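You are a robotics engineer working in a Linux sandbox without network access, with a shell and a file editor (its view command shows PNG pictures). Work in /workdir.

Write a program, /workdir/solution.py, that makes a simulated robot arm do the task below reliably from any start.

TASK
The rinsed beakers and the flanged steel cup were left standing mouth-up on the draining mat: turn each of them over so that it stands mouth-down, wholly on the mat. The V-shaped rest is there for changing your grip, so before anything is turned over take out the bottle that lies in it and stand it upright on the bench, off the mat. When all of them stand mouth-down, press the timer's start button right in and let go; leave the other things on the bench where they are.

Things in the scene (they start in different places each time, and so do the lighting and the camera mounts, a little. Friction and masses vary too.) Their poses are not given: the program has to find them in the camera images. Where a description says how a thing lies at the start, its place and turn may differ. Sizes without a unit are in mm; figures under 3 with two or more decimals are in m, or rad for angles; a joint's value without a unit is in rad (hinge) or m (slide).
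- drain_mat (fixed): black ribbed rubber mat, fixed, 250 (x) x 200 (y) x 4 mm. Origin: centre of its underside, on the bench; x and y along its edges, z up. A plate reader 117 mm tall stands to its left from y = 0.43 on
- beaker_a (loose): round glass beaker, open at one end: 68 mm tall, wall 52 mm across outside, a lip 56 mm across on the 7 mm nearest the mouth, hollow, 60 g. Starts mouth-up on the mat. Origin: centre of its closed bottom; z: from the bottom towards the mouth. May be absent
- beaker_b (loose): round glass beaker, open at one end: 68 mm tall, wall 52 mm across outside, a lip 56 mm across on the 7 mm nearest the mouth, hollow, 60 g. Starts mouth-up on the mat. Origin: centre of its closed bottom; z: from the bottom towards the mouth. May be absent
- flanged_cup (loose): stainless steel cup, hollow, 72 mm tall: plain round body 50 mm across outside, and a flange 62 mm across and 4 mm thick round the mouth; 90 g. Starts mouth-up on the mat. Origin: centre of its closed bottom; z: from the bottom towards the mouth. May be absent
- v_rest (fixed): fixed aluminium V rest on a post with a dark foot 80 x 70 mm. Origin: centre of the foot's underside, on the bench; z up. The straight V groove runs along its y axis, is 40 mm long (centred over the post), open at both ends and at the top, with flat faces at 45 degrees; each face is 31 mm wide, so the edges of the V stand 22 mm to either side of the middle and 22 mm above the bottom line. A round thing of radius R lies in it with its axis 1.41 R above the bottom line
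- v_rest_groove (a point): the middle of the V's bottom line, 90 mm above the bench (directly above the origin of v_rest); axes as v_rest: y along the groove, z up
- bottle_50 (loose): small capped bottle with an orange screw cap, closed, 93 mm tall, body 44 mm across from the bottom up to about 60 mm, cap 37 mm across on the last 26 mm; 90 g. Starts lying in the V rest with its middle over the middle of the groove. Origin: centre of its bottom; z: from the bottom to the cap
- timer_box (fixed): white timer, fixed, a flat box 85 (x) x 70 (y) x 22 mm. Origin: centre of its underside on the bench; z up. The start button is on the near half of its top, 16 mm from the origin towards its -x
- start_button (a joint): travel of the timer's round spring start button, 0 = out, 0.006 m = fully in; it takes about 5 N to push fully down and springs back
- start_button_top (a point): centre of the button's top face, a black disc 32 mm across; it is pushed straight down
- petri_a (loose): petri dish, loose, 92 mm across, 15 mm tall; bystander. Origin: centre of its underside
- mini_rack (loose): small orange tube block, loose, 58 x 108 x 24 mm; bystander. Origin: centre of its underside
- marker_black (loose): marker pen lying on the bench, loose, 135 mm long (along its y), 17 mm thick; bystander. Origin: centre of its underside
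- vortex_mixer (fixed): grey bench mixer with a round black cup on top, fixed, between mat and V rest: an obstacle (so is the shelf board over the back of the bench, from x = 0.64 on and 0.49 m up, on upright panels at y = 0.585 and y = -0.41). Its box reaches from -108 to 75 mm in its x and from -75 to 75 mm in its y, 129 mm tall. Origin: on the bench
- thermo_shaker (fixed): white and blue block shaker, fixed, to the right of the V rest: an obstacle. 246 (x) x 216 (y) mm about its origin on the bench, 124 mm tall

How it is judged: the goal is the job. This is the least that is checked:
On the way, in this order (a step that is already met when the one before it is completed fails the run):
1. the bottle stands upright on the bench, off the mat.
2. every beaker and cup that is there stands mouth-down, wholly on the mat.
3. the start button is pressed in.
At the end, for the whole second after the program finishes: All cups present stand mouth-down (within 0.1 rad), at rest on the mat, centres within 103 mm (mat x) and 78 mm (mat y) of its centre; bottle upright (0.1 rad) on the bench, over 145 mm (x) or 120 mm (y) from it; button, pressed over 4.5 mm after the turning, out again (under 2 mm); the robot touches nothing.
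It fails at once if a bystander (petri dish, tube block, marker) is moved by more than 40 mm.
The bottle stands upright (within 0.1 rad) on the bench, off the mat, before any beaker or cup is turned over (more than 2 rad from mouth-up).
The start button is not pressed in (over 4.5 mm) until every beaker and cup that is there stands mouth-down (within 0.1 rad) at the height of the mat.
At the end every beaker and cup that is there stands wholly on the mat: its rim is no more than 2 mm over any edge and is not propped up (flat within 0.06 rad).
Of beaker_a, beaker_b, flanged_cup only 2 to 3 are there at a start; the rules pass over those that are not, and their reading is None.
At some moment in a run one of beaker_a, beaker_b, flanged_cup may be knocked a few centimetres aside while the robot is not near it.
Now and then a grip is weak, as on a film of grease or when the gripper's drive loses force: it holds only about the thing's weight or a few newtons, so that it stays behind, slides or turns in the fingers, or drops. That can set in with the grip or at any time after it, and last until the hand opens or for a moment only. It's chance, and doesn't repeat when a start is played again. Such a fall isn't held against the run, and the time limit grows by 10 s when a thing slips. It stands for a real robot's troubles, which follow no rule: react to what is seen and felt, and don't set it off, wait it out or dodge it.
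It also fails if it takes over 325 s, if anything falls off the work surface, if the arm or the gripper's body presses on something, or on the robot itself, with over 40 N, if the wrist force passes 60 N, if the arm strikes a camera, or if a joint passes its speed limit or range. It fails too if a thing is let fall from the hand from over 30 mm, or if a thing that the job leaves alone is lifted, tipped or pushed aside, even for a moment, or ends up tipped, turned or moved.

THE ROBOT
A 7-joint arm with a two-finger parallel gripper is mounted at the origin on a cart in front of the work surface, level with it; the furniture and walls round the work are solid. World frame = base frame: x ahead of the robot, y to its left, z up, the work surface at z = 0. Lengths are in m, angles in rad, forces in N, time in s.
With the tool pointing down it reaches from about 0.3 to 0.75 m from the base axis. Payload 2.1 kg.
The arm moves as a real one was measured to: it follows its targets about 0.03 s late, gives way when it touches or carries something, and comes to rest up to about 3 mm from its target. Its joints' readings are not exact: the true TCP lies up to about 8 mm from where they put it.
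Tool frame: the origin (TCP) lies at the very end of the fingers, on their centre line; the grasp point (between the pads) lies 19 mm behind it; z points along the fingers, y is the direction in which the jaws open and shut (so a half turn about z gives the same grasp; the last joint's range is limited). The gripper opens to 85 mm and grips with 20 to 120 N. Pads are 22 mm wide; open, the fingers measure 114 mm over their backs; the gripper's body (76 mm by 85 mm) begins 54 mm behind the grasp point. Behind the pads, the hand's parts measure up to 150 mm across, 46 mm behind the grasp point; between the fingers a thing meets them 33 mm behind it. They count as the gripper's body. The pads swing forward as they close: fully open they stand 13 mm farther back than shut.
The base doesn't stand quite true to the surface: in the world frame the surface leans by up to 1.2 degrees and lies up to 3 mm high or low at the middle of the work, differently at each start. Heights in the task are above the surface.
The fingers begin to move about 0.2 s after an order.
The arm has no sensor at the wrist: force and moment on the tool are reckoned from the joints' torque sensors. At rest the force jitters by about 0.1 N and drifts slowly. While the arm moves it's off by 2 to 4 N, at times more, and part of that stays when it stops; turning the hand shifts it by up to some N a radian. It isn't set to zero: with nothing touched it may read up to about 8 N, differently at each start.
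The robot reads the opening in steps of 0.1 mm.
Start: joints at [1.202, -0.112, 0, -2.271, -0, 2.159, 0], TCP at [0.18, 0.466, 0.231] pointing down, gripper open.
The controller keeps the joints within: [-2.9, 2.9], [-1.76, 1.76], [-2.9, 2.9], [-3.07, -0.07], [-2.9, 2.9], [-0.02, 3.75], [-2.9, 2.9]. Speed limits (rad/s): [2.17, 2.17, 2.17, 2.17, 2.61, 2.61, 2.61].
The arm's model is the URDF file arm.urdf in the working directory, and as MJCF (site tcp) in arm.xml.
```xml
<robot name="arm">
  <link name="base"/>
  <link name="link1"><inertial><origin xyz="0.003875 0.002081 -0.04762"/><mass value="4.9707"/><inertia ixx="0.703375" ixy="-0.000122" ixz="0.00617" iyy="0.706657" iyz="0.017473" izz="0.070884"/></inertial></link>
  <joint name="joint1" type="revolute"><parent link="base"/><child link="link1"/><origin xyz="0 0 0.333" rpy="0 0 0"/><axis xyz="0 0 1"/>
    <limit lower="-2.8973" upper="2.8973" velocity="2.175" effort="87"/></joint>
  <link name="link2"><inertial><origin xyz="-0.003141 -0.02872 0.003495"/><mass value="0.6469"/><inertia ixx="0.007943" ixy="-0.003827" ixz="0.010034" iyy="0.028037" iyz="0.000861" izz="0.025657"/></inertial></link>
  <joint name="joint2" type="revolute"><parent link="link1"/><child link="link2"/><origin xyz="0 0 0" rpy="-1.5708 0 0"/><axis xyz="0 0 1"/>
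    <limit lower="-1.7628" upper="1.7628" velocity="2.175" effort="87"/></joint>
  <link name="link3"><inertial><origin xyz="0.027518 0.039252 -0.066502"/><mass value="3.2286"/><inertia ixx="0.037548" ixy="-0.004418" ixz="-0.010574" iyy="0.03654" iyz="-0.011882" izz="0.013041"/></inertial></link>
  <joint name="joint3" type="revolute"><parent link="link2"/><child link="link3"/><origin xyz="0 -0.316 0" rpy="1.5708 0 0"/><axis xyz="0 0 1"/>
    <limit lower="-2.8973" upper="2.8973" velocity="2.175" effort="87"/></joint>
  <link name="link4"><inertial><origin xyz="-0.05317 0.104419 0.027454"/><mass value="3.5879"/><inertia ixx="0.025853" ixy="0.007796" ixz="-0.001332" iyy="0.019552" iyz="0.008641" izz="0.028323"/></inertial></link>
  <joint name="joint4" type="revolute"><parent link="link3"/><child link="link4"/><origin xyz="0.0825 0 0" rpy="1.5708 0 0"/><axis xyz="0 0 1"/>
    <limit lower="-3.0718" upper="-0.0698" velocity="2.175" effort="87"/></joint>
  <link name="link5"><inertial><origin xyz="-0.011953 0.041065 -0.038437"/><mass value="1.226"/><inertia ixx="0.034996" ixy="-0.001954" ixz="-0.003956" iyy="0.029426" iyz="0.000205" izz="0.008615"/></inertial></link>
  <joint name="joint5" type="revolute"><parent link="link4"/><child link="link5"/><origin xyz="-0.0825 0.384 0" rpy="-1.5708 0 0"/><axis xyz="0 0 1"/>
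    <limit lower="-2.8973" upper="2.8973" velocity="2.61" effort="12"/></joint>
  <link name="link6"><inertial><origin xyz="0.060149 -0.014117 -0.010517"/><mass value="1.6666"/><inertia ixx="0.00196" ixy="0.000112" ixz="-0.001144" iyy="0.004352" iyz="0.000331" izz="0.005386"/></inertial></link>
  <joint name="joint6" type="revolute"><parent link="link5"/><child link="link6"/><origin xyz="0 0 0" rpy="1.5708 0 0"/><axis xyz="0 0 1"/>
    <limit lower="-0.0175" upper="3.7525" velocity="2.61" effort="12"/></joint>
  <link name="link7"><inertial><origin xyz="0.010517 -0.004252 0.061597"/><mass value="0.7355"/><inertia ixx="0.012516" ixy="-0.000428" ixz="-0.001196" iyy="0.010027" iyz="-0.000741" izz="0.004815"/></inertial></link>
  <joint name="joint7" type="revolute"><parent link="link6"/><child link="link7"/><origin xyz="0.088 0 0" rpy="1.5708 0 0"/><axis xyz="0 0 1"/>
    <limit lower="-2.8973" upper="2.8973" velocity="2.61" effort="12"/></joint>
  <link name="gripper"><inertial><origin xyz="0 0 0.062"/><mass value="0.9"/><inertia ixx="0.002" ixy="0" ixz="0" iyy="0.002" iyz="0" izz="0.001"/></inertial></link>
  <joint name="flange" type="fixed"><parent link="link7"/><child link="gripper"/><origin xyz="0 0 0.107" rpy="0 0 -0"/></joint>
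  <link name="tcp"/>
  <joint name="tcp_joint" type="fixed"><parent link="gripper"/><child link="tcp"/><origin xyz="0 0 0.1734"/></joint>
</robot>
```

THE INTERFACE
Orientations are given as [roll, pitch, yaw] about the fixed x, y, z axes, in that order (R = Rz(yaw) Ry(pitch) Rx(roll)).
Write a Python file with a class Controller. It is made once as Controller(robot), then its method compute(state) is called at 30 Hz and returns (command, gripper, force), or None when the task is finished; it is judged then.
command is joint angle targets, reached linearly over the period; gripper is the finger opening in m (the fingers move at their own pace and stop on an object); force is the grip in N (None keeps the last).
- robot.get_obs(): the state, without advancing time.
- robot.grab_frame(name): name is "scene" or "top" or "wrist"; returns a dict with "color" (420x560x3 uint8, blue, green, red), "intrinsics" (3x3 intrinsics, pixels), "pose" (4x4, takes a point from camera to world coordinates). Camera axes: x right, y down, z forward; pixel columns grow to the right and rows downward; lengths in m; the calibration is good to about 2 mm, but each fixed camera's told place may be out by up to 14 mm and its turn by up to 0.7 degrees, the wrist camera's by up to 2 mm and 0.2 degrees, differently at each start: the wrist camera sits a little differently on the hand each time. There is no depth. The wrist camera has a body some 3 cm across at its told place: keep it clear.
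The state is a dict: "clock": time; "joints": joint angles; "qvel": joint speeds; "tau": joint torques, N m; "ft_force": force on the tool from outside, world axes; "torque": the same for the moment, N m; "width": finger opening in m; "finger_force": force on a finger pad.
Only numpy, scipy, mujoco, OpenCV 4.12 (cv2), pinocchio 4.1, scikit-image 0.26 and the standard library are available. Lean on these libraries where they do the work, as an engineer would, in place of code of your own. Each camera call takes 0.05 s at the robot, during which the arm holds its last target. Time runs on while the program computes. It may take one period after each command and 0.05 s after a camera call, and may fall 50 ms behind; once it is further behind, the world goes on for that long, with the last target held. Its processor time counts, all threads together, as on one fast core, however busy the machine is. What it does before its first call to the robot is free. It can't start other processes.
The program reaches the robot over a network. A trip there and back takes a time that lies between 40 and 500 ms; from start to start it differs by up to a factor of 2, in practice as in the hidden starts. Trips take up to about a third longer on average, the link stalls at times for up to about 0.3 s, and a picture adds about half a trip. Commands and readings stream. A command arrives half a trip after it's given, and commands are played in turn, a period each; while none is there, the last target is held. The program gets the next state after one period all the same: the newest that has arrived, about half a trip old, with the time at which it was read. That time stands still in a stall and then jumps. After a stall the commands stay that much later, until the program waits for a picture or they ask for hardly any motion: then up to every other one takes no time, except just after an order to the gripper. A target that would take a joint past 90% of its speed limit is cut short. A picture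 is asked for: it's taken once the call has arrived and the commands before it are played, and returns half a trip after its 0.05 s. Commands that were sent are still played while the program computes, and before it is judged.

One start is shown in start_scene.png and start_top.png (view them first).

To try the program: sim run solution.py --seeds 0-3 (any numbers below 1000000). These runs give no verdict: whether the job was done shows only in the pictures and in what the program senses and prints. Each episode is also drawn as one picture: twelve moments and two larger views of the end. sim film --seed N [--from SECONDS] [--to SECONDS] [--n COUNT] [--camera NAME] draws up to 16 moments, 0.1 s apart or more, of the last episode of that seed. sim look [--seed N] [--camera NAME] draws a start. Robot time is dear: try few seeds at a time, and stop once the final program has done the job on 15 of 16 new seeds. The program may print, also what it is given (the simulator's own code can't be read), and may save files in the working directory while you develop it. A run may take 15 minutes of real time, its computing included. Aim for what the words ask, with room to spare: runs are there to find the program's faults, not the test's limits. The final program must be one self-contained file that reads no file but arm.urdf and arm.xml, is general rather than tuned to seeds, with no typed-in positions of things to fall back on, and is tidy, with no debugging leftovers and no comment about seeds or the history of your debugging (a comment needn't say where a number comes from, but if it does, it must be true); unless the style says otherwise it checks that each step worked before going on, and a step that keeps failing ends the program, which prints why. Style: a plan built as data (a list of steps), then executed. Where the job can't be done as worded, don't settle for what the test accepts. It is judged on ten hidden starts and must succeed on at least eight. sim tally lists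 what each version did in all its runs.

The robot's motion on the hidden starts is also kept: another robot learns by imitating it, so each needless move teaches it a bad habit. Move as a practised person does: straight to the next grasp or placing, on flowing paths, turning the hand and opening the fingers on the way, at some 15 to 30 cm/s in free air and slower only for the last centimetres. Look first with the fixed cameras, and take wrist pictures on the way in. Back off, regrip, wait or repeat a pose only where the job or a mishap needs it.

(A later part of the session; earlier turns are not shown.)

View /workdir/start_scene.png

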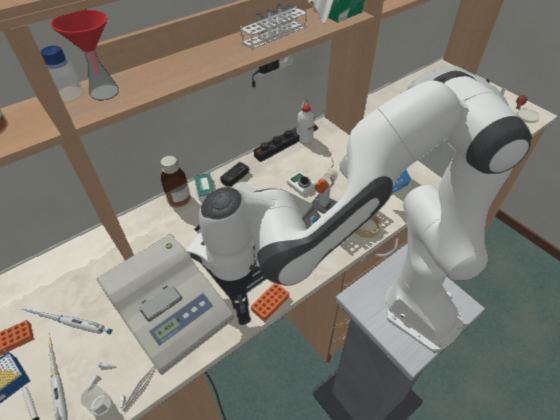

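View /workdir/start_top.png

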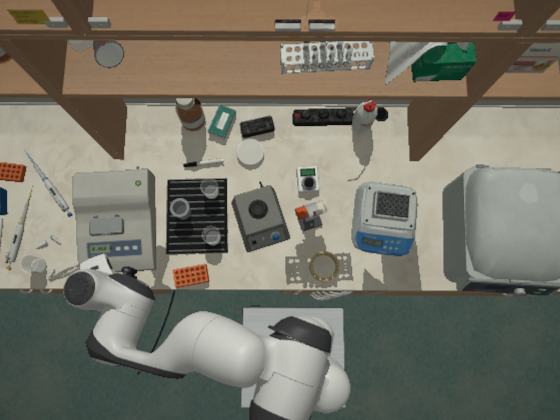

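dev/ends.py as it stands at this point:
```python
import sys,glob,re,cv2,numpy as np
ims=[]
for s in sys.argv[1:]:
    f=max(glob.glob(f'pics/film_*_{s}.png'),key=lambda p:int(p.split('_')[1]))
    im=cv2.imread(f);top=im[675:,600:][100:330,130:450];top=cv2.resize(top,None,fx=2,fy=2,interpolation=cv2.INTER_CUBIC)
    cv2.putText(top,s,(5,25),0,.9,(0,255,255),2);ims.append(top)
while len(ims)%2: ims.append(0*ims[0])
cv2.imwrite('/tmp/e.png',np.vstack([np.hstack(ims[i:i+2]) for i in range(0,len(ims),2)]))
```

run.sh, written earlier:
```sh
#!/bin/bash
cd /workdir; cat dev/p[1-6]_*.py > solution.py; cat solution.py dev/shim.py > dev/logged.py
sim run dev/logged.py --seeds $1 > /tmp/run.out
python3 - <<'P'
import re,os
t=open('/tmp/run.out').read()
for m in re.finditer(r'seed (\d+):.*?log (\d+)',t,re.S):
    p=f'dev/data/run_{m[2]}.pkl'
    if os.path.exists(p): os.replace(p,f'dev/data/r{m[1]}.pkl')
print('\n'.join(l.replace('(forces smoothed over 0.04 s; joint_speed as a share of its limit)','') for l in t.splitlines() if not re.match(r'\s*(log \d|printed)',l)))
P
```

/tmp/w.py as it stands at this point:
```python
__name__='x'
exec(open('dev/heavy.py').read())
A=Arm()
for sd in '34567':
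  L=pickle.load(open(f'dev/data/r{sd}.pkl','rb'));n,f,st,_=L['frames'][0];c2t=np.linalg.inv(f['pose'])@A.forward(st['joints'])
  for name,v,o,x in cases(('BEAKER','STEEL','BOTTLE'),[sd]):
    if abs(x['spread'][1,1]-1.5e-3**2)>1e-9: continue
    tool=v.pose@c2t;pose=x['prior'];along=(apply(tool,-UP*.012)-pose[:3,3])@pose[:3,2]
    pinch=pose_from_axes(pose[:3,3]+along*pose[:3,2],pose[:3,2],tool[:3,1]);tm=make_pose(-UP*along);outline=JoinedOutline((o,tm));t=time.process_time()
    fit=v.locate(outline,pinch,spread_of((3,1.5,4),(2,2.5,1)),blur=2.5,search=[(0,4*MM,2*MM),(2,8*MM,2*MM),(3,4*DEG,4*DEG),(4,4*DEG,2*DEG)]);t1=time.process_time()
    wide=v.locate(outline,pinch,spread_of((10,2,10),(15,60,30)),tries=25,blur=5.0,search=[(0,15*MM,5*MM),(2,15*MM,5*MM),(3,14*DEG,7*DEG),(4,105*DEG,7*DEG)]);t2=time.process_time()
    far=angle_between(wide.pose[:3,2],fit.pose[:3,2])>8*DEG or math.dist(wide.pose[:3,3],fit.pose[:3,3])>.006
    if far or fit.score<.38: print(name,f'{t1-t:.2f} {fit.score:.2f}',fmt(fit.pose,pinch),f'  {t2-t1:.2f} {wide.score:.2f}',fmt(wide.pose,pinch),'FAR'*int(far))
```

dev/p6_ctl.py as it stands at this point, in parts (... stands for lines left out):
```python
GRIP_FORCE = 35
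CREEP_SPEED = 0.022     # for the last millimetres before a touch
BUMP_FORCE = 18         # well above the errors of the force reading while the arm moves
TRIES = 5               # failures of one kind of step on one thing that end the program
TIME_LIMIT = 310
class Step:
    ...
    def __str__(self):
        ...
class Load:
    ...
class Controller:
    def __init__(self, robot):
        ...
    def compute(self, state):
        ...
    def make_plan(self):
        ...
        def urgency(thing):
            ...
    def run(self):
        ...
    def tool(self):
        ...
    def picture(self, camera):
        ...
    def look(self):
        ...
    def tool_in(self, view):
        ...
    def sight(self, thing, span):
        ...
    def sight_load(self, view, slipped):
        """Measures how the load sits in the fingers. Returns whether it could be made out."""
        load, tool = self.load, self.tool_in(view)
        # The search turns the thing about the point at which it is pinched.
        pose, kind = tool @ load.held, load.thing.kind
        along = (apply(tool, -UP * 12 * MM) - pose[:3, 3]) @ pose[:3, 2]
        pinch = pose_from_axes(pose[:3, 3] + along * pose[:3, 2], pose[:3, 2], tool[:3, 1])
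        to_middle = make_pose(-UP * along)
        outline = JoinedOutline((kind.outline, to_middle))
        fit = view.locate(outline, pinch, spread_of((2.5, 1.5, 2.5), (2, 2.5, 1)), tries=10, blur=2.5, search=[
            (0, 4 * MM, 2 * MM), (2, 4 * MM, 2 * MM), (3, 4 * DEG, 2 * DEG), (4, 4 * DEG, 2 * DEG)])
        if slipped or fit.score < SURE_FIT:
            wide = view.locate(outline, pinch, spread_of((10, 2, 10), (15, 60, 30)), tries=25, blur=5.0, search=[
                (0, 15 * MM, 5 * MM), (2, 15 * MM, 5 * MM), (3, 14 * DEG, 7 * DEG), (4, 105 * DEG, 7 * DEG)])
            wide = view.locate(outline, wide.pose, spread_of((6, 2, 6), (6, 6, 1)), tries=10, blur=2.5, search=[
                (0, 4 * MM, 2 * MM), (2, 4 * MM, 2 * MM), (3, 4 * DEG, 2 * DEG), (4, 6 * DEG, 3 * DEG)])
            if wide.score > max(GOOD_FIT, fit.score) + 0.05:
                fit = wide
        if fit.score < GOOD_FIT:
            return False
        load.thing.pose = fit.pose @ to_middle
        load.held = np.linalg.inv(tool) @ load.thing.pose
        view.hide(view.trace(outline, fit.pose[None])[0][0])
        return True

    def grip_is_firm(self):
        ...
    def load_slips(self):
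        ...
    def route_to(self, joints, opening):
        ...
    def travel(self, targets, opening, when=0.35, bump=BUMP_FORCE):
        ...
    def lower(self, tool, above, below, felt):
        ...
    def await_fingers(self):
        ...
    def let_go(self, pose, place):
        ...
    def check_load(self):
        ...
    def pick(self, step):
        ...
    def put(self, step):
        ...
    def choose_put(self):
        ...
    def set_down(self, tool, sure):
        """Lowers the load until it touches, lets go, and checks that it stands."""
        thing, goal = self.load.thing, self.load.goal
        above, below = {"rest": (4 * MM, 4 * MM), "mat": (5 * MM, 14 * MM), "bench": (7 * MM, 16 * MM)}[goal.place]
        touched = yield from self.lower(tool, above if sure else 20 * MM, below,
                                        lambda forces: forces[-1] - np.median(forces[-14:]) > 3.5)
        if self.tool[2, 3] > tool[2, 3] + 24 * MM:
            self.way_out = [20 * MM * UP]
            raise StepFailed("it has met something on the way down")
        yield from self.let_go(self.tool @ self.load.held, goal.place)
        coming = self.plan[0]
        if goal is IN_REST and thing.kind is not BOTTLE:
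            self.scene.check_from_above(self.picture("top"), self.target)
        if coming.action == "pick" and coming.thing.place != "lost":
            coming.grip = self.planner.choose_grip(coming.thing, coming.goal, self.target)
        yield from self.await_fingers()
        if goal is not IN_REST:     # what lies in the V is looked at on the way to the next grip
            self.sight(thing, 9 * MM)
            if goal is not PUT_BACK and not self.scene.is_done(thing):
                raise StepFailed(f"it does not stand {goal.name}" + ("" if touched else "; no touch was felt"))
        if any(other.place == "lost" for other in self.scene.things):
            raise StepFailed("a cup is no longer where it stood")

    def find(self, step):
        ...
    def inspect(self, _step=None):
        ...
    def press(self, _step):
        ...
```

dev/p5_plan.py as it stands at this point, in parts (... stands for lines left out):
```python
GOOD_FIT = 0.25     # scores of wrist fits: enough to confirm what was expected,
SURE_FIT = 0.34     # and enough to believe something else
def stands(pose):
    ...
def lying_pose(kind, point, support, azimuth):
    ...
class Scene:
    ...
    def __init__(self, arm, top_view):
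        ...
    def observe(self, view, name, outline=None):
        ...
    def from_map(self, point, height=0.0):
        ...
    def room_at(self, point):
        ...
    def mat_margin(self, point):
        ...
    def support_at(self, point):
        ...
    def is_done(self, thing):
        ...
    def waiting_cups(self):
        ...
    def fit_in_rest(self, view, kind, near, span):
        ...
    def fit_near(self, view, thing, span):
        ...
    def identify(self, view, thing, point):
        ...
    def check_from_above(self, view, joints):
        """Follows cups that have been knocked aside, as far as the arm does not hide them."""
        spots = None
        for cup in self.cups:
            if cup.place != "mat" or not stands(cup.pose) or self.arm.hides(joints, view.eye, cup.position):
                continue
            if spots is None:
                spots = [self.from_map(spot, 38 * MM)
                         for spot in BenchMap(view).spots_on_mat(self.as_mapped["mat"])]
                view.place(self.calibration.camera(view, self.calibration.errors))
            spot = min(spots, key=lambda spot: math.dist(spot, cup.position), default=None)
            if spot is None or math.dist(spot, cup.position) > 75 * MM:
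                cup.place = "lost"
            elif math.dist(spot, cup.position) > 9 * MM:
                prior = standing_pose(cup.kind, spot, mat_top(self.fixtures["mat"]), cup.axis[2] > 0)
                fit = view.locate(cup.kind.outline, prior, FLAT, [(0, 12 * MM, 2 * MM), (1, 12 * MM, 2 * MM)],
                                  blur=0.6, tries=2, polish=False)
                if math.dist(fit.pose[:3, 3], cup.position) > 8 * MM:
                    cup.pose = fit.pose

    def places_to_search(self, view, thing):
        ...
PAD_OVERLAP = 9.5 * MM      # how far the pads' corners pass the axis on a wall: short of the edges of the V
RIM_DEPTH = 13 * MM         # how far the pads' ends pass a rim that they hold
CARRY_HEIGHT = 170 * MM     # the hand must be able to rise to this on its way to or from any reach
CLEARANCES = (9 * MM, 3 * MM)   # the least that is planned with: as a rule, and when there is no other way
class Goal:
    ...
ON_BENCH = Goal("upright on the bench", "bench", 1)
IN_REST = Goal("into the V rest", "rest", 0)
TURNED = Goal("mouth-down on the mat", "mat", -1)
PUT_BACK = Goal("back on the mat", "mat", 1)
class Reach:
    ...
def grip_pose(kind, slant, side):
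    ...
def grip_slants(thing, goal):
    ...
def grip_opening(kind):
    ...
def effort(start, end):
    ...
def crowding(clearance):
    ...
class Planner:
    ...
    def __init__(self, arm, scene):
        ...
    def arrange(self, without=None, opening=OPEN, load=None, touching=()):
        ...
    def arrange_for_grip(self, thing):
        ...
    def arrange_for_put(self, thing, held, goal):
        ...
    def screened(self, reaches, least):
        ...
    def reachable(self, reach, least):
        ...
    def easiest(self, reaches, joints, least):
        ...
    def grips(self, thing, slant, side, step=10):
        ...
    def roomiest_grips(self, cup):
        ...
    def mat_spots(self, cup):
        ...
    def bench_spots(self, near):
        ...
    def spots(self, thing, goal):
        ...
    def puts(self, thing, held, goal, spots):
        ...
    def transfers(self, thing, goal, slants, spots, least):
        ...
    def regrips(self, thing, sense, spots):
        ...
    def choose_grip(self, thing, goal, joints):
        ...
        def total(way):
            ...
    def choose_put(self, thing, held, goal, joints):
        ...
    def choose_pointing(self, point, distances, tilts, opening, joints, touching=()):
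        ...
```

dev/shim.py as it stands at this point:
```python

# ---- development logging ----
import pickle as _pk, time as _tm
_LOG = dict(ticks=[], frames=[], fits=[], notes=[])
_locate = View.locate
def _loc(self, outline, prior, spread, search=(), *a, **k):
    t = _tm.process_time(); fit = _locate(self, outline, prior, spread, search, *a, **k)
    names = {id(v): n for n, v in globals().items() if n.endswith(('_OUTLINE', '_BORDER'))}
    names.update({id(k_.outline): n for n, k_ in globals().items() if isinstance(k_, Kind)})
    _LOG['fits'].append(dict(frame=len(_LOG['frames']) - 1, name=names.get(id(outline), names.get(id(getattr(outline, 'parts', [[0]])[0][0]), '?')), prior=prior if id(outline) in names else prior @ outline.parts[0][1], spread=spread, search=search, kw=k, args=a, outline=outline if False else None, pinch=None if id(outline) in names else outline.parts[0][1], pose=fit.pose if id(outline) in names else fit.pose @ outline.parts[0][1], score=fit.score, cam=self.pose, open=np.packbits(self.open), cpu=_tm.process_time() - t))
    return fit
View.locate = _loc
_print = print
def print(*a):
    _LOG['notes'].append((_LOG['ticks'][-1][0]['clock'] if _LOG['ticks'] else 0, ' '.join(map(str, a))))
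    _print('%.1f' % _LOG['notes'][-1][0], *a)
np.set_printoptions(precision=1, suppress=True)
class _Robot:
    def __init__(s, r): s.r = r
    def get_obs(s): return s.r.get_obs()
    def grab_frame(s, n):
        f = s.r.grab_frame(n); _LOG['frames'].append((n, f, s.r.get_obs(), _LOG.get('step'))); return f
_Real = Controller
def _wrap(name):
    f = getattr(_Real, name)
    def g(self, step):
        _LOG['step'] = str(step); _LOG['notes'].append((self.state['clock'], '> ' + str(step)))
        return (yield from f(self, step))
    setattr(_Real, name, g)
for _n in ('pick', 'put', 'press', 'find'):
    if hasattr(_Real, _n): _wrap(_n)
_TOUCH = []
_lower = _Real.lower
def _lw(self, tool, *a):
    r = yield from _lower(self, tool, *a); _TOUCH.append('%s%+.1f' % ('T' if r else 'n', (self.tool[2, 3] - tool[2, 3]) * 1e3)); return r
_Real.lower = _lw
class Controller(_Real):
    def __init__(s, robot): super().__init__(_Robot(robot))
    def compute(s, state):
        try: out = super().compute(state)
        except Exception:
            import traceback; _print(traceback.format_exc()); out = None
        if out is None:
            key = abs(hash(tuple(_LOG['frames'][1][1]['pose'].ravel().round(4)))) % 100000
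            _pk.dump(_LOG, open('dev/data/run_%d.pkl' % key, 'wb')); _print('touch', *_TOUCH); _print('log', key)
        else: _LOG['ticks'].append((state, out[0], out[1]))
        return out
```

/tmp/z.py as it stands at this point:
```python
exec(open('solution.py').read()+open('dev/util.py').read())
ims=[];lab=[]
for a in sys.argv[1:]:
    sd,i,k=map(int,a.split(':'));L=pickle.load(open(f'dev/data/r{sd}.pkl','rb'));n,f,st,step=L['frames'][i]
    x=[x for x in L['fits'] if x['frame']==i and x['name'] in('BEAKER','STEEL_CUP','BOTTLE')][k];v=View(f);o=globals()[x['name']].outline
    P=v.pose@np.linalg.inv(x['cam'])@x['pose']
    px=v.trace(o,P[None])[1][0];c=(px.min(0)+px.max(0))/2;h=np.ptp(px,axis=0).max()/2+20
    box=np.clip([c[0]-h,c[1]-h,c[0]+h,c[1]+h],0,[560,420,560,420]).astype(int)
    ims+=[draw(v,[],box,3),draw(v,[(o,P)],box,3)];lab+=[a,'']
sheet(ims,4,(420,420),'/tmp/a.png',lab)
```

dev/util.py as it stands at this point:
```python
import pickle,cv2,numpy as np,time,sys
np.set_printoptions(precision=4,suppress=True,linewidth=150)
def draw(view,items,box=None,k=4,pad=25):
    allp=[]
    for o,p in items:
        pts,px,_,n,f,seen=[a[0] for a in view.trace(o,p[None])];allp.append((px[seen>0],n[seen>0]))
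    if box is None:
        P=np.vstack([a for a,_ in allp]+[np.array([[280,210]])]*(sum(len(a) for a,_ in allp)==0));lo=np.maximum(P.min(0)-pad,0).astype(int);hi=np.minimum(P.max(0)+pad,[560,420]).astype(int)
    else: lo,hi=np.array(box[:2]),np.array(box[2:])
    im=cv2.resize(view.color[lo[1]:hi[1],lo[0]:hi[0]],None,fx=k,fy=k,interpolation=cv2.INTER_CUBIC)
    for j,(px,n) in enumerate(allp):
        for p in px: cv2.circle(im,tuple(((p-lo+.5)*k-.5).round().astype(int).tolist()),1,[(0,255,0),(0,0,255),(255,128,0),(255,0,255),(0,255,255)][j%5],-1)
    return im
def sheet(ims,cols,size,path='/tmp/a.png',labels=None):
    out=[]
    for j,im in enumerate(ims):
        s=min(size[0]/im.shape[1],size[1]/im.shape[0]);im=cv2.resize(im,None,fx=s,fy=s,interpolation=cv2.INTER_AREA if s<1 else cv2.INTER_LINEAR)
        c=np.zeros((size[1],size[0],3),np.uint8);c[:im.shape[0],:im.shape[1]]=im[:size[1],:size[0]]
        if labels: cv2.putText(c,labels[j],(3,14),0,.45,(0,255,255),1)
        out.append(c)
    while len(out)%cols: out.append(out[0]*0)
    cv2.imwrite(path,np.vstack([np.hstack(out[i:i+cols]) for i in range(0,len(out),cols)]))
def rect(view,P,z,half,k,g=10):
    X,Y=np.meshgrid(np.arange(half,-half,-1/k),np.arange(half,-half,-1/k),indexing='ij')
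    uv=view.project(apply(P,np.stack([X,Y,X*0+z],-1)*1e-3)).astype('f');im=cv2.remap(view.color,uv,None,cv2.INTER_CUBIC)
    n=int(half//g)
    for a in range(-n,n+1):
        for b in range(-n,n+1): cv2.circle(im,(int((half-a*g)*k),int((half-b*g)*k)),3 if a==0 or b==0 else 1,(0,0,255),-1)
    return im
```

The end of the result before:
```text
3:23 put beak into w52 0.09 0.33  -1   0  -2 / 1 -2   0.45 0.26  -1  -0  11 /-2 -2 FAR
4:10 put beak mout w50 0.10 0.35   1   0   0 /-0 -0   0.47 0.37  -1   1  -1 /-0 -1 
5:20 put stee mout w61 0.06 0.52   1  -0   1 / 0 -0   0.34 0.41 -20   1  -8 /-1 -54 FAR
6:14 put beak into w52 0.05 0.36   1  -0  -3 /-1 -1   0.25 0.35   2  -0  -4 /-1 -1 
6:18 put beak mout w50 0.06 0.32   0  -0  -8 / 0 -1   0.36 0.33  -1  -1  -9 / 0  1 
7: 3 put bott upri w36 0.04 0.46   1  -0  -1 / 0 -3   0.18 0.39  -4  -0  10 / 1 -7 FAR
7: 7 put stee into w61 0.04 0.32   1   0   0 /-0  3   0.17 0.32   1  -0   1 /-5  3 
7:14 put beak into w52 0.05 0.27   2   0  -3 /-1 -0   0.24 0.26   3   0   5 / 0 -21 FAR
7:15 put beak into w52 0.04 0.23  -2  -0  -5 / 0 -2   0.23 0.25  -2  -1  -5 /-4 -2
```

```bash
cd /workdir && cat > /tmp/w.py <<'P'
__name__='x'
exec(open('dev/heavy.py').read())
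A=Arm();C=[]
for sd in '34567':
  L=pickle.load(open(f'dev/data/r{sd}.pkl','rb'));n,f,st,_=L['frames'][0];c2t=np.linalg.inv(f['pose'])@A.forward(st['joints'])
  for name,v,o,x in cases(('BEAKER','STEEL','BOTTLE'),[sd]):
    if abs(x['spread'][1,1]-1.5e-3**2)>1e-9: continue
    tool=v.pose@c2t;pose=x['prior'];along=(apply(tool,-UP*.012)-pose[:3,3])@pose[:3,2]
    pinch=pose_from_axes(pose[:3,3]+along*pose[:3,2],pose[:3,2],tool[:3,1]);tm=make_pose(-UP*along);outline=JoinedOutline((o,tm))
    nar=lambda v,outline,p:v.locate(outline,p,spread_of((3,1.5,4),(2,2.5,1)),blur=2.5,search=[(0,4*MM,2*MM),(2,8*MM,2*MM),(4,4*DEG,2*DEG)])
    true=nar(v,outline,pinch);p=pinch@make_pose((rng.normal()*.004,0,rng.normal()*.006),(0,rng.choice([-1,1])*rng.uniform(12,70)*DEG,0))
    C.append((name,v,outline,true,p,nar(v,outline,p),pinch))
print('narrow on wrong prior',np.sort([c[5].score for c in C]).round(2));print('true',np.sort([c[3].score for c in C]).round(2))
for label,kw in dict(a=dict(tries=10,blur=5.,search=[(0,15*MM,5*MM),(2,15*MM,5*MM),(4,105*DEG,7*DEG)]),
                     b=dict(tries=10,blur=4.,search=[(0,12*MM,3*MM),(2,16*MM,4*MM),(4,95*DEG,5*DEG)]),
                     c=dict(tries=20,blur=3.,search=[(0,12*MM,2*MM),(2,15*MM,3*MM),(4,96*DEG,4*DEG)])).items():
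  t=time.process_time();res=[];fp=[]
  for name,v,outline,true,p,n,pinch in C:
    w=v.locate(outline,p,spread_of((10,2,10),(5,60,30)),**kw)
    ok=angle_between(w.pose[:3,2],true.pose[:3,2])<6*DEG and math.dist(w.pose[:3,3],true.pose[:3,3])<.006
    res.append('ok' if ok and w.score>n.score+.06 else f"{name[:4]}{name[9:12]}:{'okpose' if ok else 'bad'} {w.score:.2f}/{n.score:.2f}/{true.score:.2f}")
  print(label,f'{(time.process_time()-t)/len(C):.2f}s',res.count('ok'),len(res),[r for r in res if r!='ok'])
P
python3 /tmp/w.py
```

```text
narrow on wrong prior [0.06 0.06 0.07 0.07 0.08 0.09 0.09 0.09 0.1  0.1  0.11 0.11 0.11 0.11 0.12 0.12 0.14 0.15 0.15 0.15 0.16 0.16 0.16 0.17 0.18 0.19 0.19 0.2  0.21
 0.22 0.23 0.24 0.26 0.27 0.28 0.31 0.33 0.33 0.38 0.4 ]
true [0.23 0.27 0.32 0.32 0.33 0.35 0.36 0.39 0.39 0.39 0.41 0.43 0.44 0.46 0.46 0.47 0.47 0.47 0.47 0.48 0.49 0.5  0.5  0.5  0.5  0.5  0.51 0.52 0.53
 0.53 0.54 0.55 0.56 0.56 0.57 0.58 0.62 0.64 0.64 0.64]
a 0.13s 36 40 ['3:23bea:bad 0.25/0.10/0.33', '6:18bea:bad 0.30/0.09/0.32', '7: 3bot:bad 0.40/0.27/0.46', '7:14bea:bad 0.26/0.10/0.27']
b 0.12s 37 40 ['7: 3bot:bad 0.41/0.27/0.46', '7: 7ste:bad 0.35/0.09/0.32', '7:15bea:bad 0.23/0.06/0.23']
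c 0.21s 38 40 ['7: 4bot:bad 0.42/0.28/0.47', '7:14bea:bad 0.27/0.10/0.27']
```

```bash
cd /workdir && python3 - <<'P'
p='dev/p6_ctl.py';s=open(p).read()
i=s.index("        fit = view.locate(outline, pinch, spread_of((2.5, 1.5, 2.5)");j=s.index("        if fit.score < GOOD_FIT:\n            return False")
s=s[:i]+'''        fit = view.locate(outline, pinch, spread_of((3, 1.5, 4), (2, 2.5, 1)), blur=2.5,
                          search=[(0, 4 * MM, 2 * MM), (2, 8 * MM, 2 * MM), (4, 4 * DEG, 2 * DEG)])
        if slipped or fit.score < 1.2 * SURE_FIT:
            wide = view.locate(outline, pinch, spread_of((10, 2, 10), (5, 60, 30)), tries=10, blur=4.0,
                               search=[(0, 12 * MM, 3 * MM), (2, 16 * MM, 4 * MM), (4, 95 * DEG, 5 * DEG)])
            if wide.score > fit.score + 0.06:
                fit = wide
'''+s[j:]
s=s.replace('''        touched = yield from self.lower(tool, above if sure else 20 * MM, below,
''','''        if sure and not self.grip_is_firm():    # weak fingers slide along it instead of feeling the touch
            below = 4 * MM
        touched = yield from self.lower(tool, above if sure else 20 * MM, below,
''')
open(p,'w').write(s)
p='dev/p5_plan.py';s=open(p).read()
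s=s.replace('''> 8 * MM:
                    cup.pose = fit.pose''','''> 8 * MM:
                    print(f"A {cup.kind.name} has moved {math.dist(fit.pose[:3, 3], cup.position) / MM:.0f} mm aside.")
                    cup.pose = fit.pose''')
open(p,'w').write(s)
p='dev/shim.py';s=open(p).read()
s=s.replace('''        else: _LOG['ticks'].append((state, out[0], out[1]))
''','''        else:
            if _INJECT: out = s.inject(state, out)
            _LOG['ticks'].append((state, out[0], out[1]))
''').replace('''    def compute(s, state):''','''    def inject(s, state, out):
        if not hasattr(s, 'inj'):
            r = np.random.default_rng(int(abs(_LOG['frames'][1][1]['pose'][0, 3]) * 1e6) + _INJECT.get('salt', 0))
            s.inj = dict(n=int(r.choice(_INJECT['n'])), t=r.uniform(*_INJECT['t']), loads=[], t0=None, at=None)
        j = s.inj
        if s.load and s.load.width is not None and (not j['loads'] or s.load is not j['loads'][-1]): j['loads'].append(s.load); j['t0'] = state['clock']
        if j['at'] is None and s.load and len(j['loads']) == j['n'] + 1 and s.load is j['loads'][-1] and state['clock'] > j['t0'] + j['t']:
            j['at'] = state['clock']; j['w'] = state['width']; print('INJECT', j['n'], '%.1f' % j['t'], (s.tool[:3, 3] * 1e3).round())
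        if j['at'] is not None and not j.get('over'):
            j['k'] = j.get('k', 0) + 1
            if j['k'] > _INJECT['ticks']: j['over'] = True
            return out[0], j['w'] + _INJECT['gap'], out[2]
        return out
    def compute(s, state):''').replace("_TOUCH = []","_TOUCH = []\nimport os as _os\n_INJECT = eval(open('dev/inject').read()) if _os.path.exists('dev/inject') else None")
open(p,'w').write(s)
P
dev/run.sh 8-11; python3 dev/ends.py 8 9 10 11
```

```text
seed 8: ran (51.78 s, 2.17 s of it while the program computed)
  peaks : {'wrist_N': 15.66, 'joint_speed': 0.65}
    34.9 A steel cup has moved 53 mm aside.
    50.0 Done: the bottle is upright, the cups are mouth-down on the mat and the button was pressed.
    touch T-1.2 T+1.9 T-0.1 T-0.1 T-3.8 T-5.3
seed 9: ran (73.58 s, 2.94 s of it while the program computed)
  peaks : {'wrist_N': 16.42, 'joint_speed': 0.63}
    48.8 A steel cup has moved 47 mm aside.
    60.1 press: the steel cup is no longer where it was put
    72.0 Done: the bottle is upright, the cups are mouth-down on the mat and the button was pressed.
    touch T+0.7 T+0.4 T+3.2 T+0.1 T-0.3 T-0.4 T+0.9 T-0.9 T-5.7
seed 10: ran (51.71 s, 1.88 s of it while the program computed)
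  peaks : {'wrist_N': 15.49, 'joint_speed': 0.66}
    18.4 A beaker has moved 31 mm aside.
    50.1 Done: the bottle is upright, the cups are mouth-down on the mat and the button was pressed.
    touch T+2.5 T+0.7 T-0.0 T-0.1 T-3.5 T-5.0
seed 11: ran (68.0 s, 2.66 s of it while the program computed)
  peaks : {'wrist_N': 10.57, 'joint_speed': 0.67}
    5.1 put bottle (upright on the bench): it has been felt to slip in the fingers
    39.4 A steel cup has moved 24 mm aside.
    66.4 Done: the bottle is upright, the cups are mouth-down on the mat and the button was pressed.
    touch T+4.0 T-0.3 T-0.1 T+0.3 T-0.0 T-0.9 T-0.8 T-4.6
seed 8 drawn, picture: /workdir/pics/film_39_8.png
seed 9 drawn, picture: /workdir/pics/film_39_9.png
seed 10 drawn, picture: /workdir/pics/film_39_10.png
seed 11 drawn, picture: /workdir/pics/film_39_11.png
4 run
```

```bash
cd /workdir && cat > dev/tops.py <<'P'
exec(open('solution.py').read()+open('dev/util.py').read())
ims=[];lab=[];rows=[]
for sd in sys.argv[1:]:
    L=pickle.load(open(f'dev/data/r{sd}.pkl','rb'));row=[]
    for i,(n,f,st,step) in enumerate(L['frames']):
        if n=='top':
            v=View(f);c=v.project(np.array([.47,.27,0])).astype(int);row.append((draw(v,[],(c[0]-50,c[1]-55,c[0]+50,c[1]+55),2),f"{sd}:{i} {st['clock']:.0f}s"))
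    rows.append(row)
n=min(9,max(map(len,rows)))
for r in rows: r=r[:1]+r[1:][-(n-1):];r+=[(r[0][0]*0,'')]*(n-len(r));ims+=[a for a,_ in r];lab+=[b for _,b in r]
sheet(ims,n,(200,220),'/tmp/a.png',lab)
P
python3 dev/tops.py 8 9 10 11
```

View /tmp/a.png

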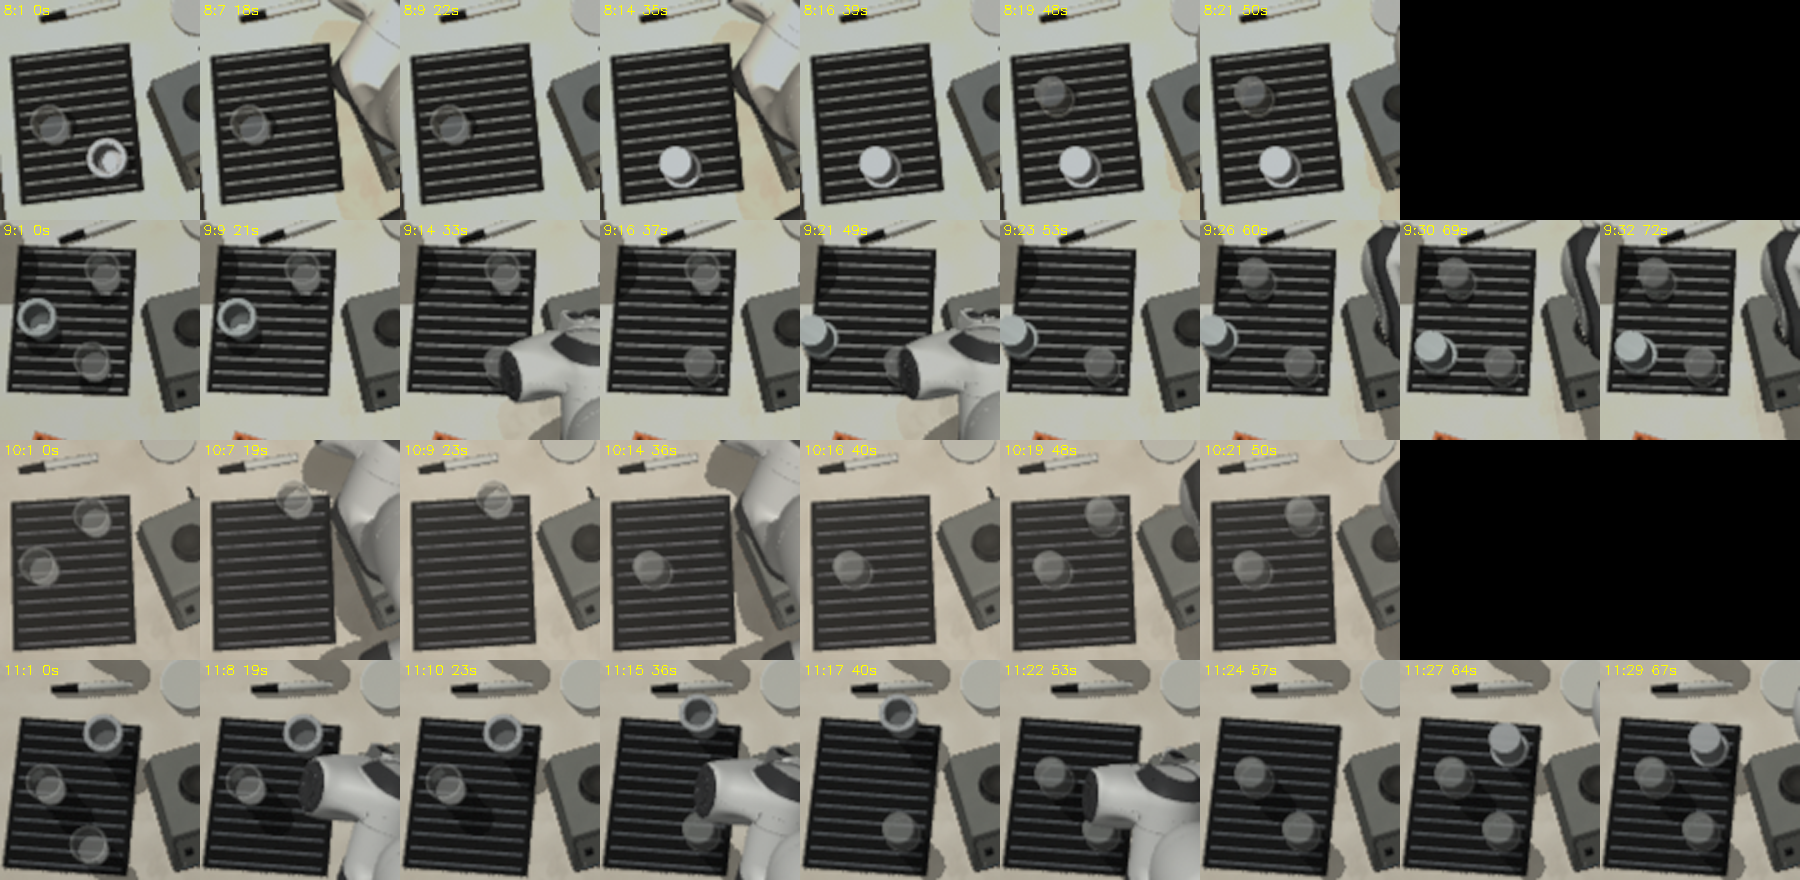

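```bash
cd /workdir && cat > /tmp/t.py <<'P'
exec(open('solution.py').read()+open('dev/util.py').read())
np.set_printoptions(precision=0,suppress=True)
A=Arm()
# (seed, frame, index of cup by mat position guess, mouth up)
for sd,fr in ((8,7),(8,19),(9,9),(9,16),(9,26),(10,9),(10,19),(11,10),(11,17),(11,27),(4,-1),(6,-1),(7,-1)):
    L=pickle.load(open(f'dev/data/r{sd}.pkl','rb'));v=View(L['frames'][fr][1]);B=BenchMap(View(L['frames'][1][1]));mat=B.find_mat()
    sp=BenchMap(v).spots_on_mat(mat);print(sd,fr,'spots',[apply(np.linalg.inv(mat),v.on_plane(v.project(p),.038))[:2]*1e3 for p in sp])
    for kind in (BEAKER,STEEL_CUP):
      for up in (True,False):
        t=time.process_time();prior=standing_pose(kind,mat[:3,3],mat_top(mat),up)
        g=np.stack(np.meshgrid(np.arange(-.16,.16,.0025),np.arange(-.13,.13,.0025),indexing='ij'),-1);off=np.zeros((g.size//2,6));off[:,:2]=g.reshape(-1,2)
        P=poses_around(prior,off);sc=v.scores(kind.outline,P,.6).reshape(g.shape[:2]);pk=np.flatnonzero(sc>=ndimage.maximum_filter(sc,15));pk=pk[np.argsort(-sc.ravel()[pk])[:6]]
        fits=sorted([v.refine(kind.outline,P[i],P[i],FLAT,(1.5,1.5,1.5)) for i in pk],key=lambda f:-f.score)[:4]
        print('    ',kind.name[0],'UD'[not up],' '.join(f"{f.score:.2f}{apply(np.linalg.inv(mat),f.pose[:3,3])[:2]*1e3}" for f in fits))
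P
python3 /tmp/t.py
```

```text
8 7 spots [array([-5., 37.])]
     b U 0.43[-7. 36.] 0.25[ -4. -78.] 0.23[-72. -78.] 0.23[ -59. -119.]
     b D 0.31[-13.  34.] 0.22[ -88. -128.] 0.21[-164. -120.] 0.17[-148.  -66.]
     s U 0.36[-11.  34.] 0.25[-104.  -75.] 0.23[-53. -76.] 0.21[-75. -76.]
     s D 0.34[-19.  23.] 0.31[-81. -71.] 0.28[-58. -70.] 0.26[ 27. -71.]
8 19 spots [array([-79.,  -5.]), array([44., 31.])]
     b U 0.51[-76.  -2.] 0.45[43. 28.] 0.28[-101.   42.] 0.26[ 84. -78.]
     b D 0.62[-76.  -3.] 0.49[40. 27.] 0.22[ -87. -128.] 0.17[  83. -129.]
     s U 0.46[-81.  -7.] 0.30[47. 30.] 0.28[ 76. -76.] 0.26[-104.  -75.]
     s D 0.73[-77.  -3.] 0.47[41. 28.] 0.30[-58. -70.] 0.28[-96. -69.]
9 9 spots [array([-5., 52.]), array([ 75., -50.])]
     b U 0.42[-5. 53.] 0.38[ 71. -50.] 0.28[  6. -79.] 0.27[-48. -78.]
     b D 0.41[-4. 53.] 0.31[ 70. -48.] 0.24[-98. -75.] 0.24[ -70. -127.]
     s U 0.66[-13.  47.] 0.33[ 74. -50.] 0.29[-105.  -76.] 0.24[ 32. -76.]
     s D 0.37[-9. 51.] 0.28[ 50. -69.] 0.26[-57. -70.] 0.24[  5. -82.]
9 16 spots [array([-74., -53.]), array([ 77., -50.])]
     b U 0.38[ 70. -50.] 0.30[-70. -49.] 0.27[  6. -79.] 0.24[-104.  -78.]
     b D 0.34[-82. -56.] 0.31[ 71. -48.] 0.24[ -70. -127.] 0.24[-100.   64.]
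     s U 0.32[ 74. -50.] 0.27[-104.  -76.] 0.27[-85. -57.] 0.25[ -1. -76.]
     s D 0.28[ 75. -45.] 0.27[ 50. -69.] 0.26[-95. -68.] 0.25[  5. -82.]
9 26 spots [array([-74., -53.]), array([-41.,  70.]), array([67., 31.])]
     b U 0.45[-35.  88.] 0.35[64. 27.] 0.30[-69. -49.] 0.28[  6. -79.]
     b D 0.53[-35.  87.] 0.45[61. 26.] 0.34[-82. -56.] 0.26[26. 62.]
     s U 0.31[-38.  85.] 0.28[60. 27.] 0.26[-104.  -76.] 0.26[-85. -57.]
     s D 0.58[-36.  86.] 0.40[63. 26.] 0.27[ 26. -70.] 0.26[-95. -68.]
10 9 spots [array([ 95., -51.])]
     b U 0.52[111. -47.] 0.22[-147.  -17.] 0.21[-102.  -81.] 0.20[-48. -79.]
     b D 0.48[111. -49.] 0.22[-97.  62.] 0.21[ -33. -131.] 0.20[-98. -76.]
     s U 0.32[109. -49.] 0.26[-101.  -78.] 0.22[-73. -77.] 0.22[-29. -78.]
     s D 0.31[ 96. -57.] 0.31[119. -44.] 0.25[-95. -71.] 0.24[-12. -70.]
10 19 spots [array([-2., 25.]), array([ 81., -61.])]
     b U 0.43[ 3. 28.] 0.39[ 86. -57.] 0.21[-26. -79.] 0.21[-147.  -19.]
     b D 0.51[ 0. 26.] 0.48[ 82. -59.] 0.25[-36.  61.] 0.22[-98.  62.]
     s U 0.33[ 1. 26.] 0.33[ 79. -59.] 0.25[-101.  -78.] 0.21[-30. -78.]
     s D 0.52[ 84. -58.] 0.47[ 1. 27.] 0.25[-95. -71.] 0.25[-12. -70.]
11 10 spots [array([ 9., 39.]), array([ 85., -45.])]
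     b U 0.53[ 7. 37.] 0.49[ 87. -48.] 0.22[ -43. -119.] 0.20[-106.  -80.]
     b D 0.42[11. 40.] 0.39[103. -41.] 0.28[-38.  62.] 0.25[ -23. -127.]
     s U 0.64[ 90. -47.] 0.42[ 6. 37.] 0.28[-103.  -77.] 0.19[-148.  -22.]
     s D 0.34[ 4. 43.] 0.34[ 92. -42.] 0.27[-96. -71.] 0.25[-56. -70.]
11 17 spots [array([-61., -55.]), array([ 99., -39.])]
     b U 0.45[121. -39.] 0.33[-57. -51.] 0.32[-108. -102.] 0.26[ -61. -124.]
     b D 0.44[-61. -55.] 0.40[122. -37.] 0.30[-105. -100.] 0.25[ -68. -128.]
     s U 0.63[122. -36.] 0.28[-53. -48.] 0.27[-107. -103.] 0.23[-15. -77.]
     s D 0.42[-60. -54.] 0.40[126. -32.] 0.27[-101.  -97.] 0.26[ 72. -84.]
11 27 spots [array([-61., -52.]), array([20., 28.]), array([ 75., -52.])]
     b U 0.48[ 83. -50.] 0.36[35. 41.] 0.32[-57. -52.] 0.32[-108. -102.]
     b D 0.58[ 81. -50.] 0.50[20. 28.] 0.46[-61. -55.] 0.30[-105. -100.]
     s U 0.36[ 77. -56.] 0.34[20. 25.] 0.27[-107. -103.] 0.26[-53. -48.]
     s D 0.66[ 81. -51.] 0.44[21. 29.] 0.41[-60. -54.] 0.27[-101.  -97.]
4 -1 spots [array([-60., -52.]), array([ 2., 55.]), array([ 75., -55.])]
     b U 0.47[ 82. -55.] 0.46[ 2. 52.] 0.37[-54. -45.] 0.27[-19. -78.]
     b D 0.57[ 81. -56.] 0.51[-1. 50.] 0.50[-64. -54.] 0.24[-99.  61.]
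     s U 0.36[ 76. -60.] 0.34[ 1. 53.] 0.34[-64. -54.] 0.28[-102.  -76.]
     s D 0.63[ 80. -56.] 0.46[-0. 51.] 0.43[-64. -53.] 0.21[-12. -71.]
6 -1 spots [array([-80., -54.]), array([-13.,  62.]), array([ 88., -25.])]
     b U 0.46[-82. -54.] 0.42[-18.  58.] 0.32[ 86. -28.] 0.28[ 86. -80.]
     b D 0.59[-82. -55.] 0.52[-21.  55.] 0.39[ 83. -29.] 0.21[ 89. -77.]
     s U 0.45[-85. -61.] 0.29[-17.  59.] 0.26[ 49. -77.] 0.24[ 77. -77.]
     s D 0.73[-83. -56.] 0.51[-19.  57.] 0.41[ 84. -30.] 0.28[ 52. -70.]
7 -1 spots [array([-86., -55.]), array([ 6., 60.]), array([86.,  1.])]
     b U 0.49[-83. -55.] 0.46[ 1. 57.] 0.38[84. -0.] 0.25[-39. -81.]
     b D 0.57[-84. -55.] 0.51[-1. 55.] 0.41[80. -2.] 0.24[ -27. -129.]
     s U 0.47[-88. -58.] 0.35[ 4. 57.] 0.29[78. -0.] 0.22[ 76. -77.]
     s D 0.66[-85. -55.] 0.43[-1. 56.] 0.39[81. -2.] 0.24[ 27. -71.]
```

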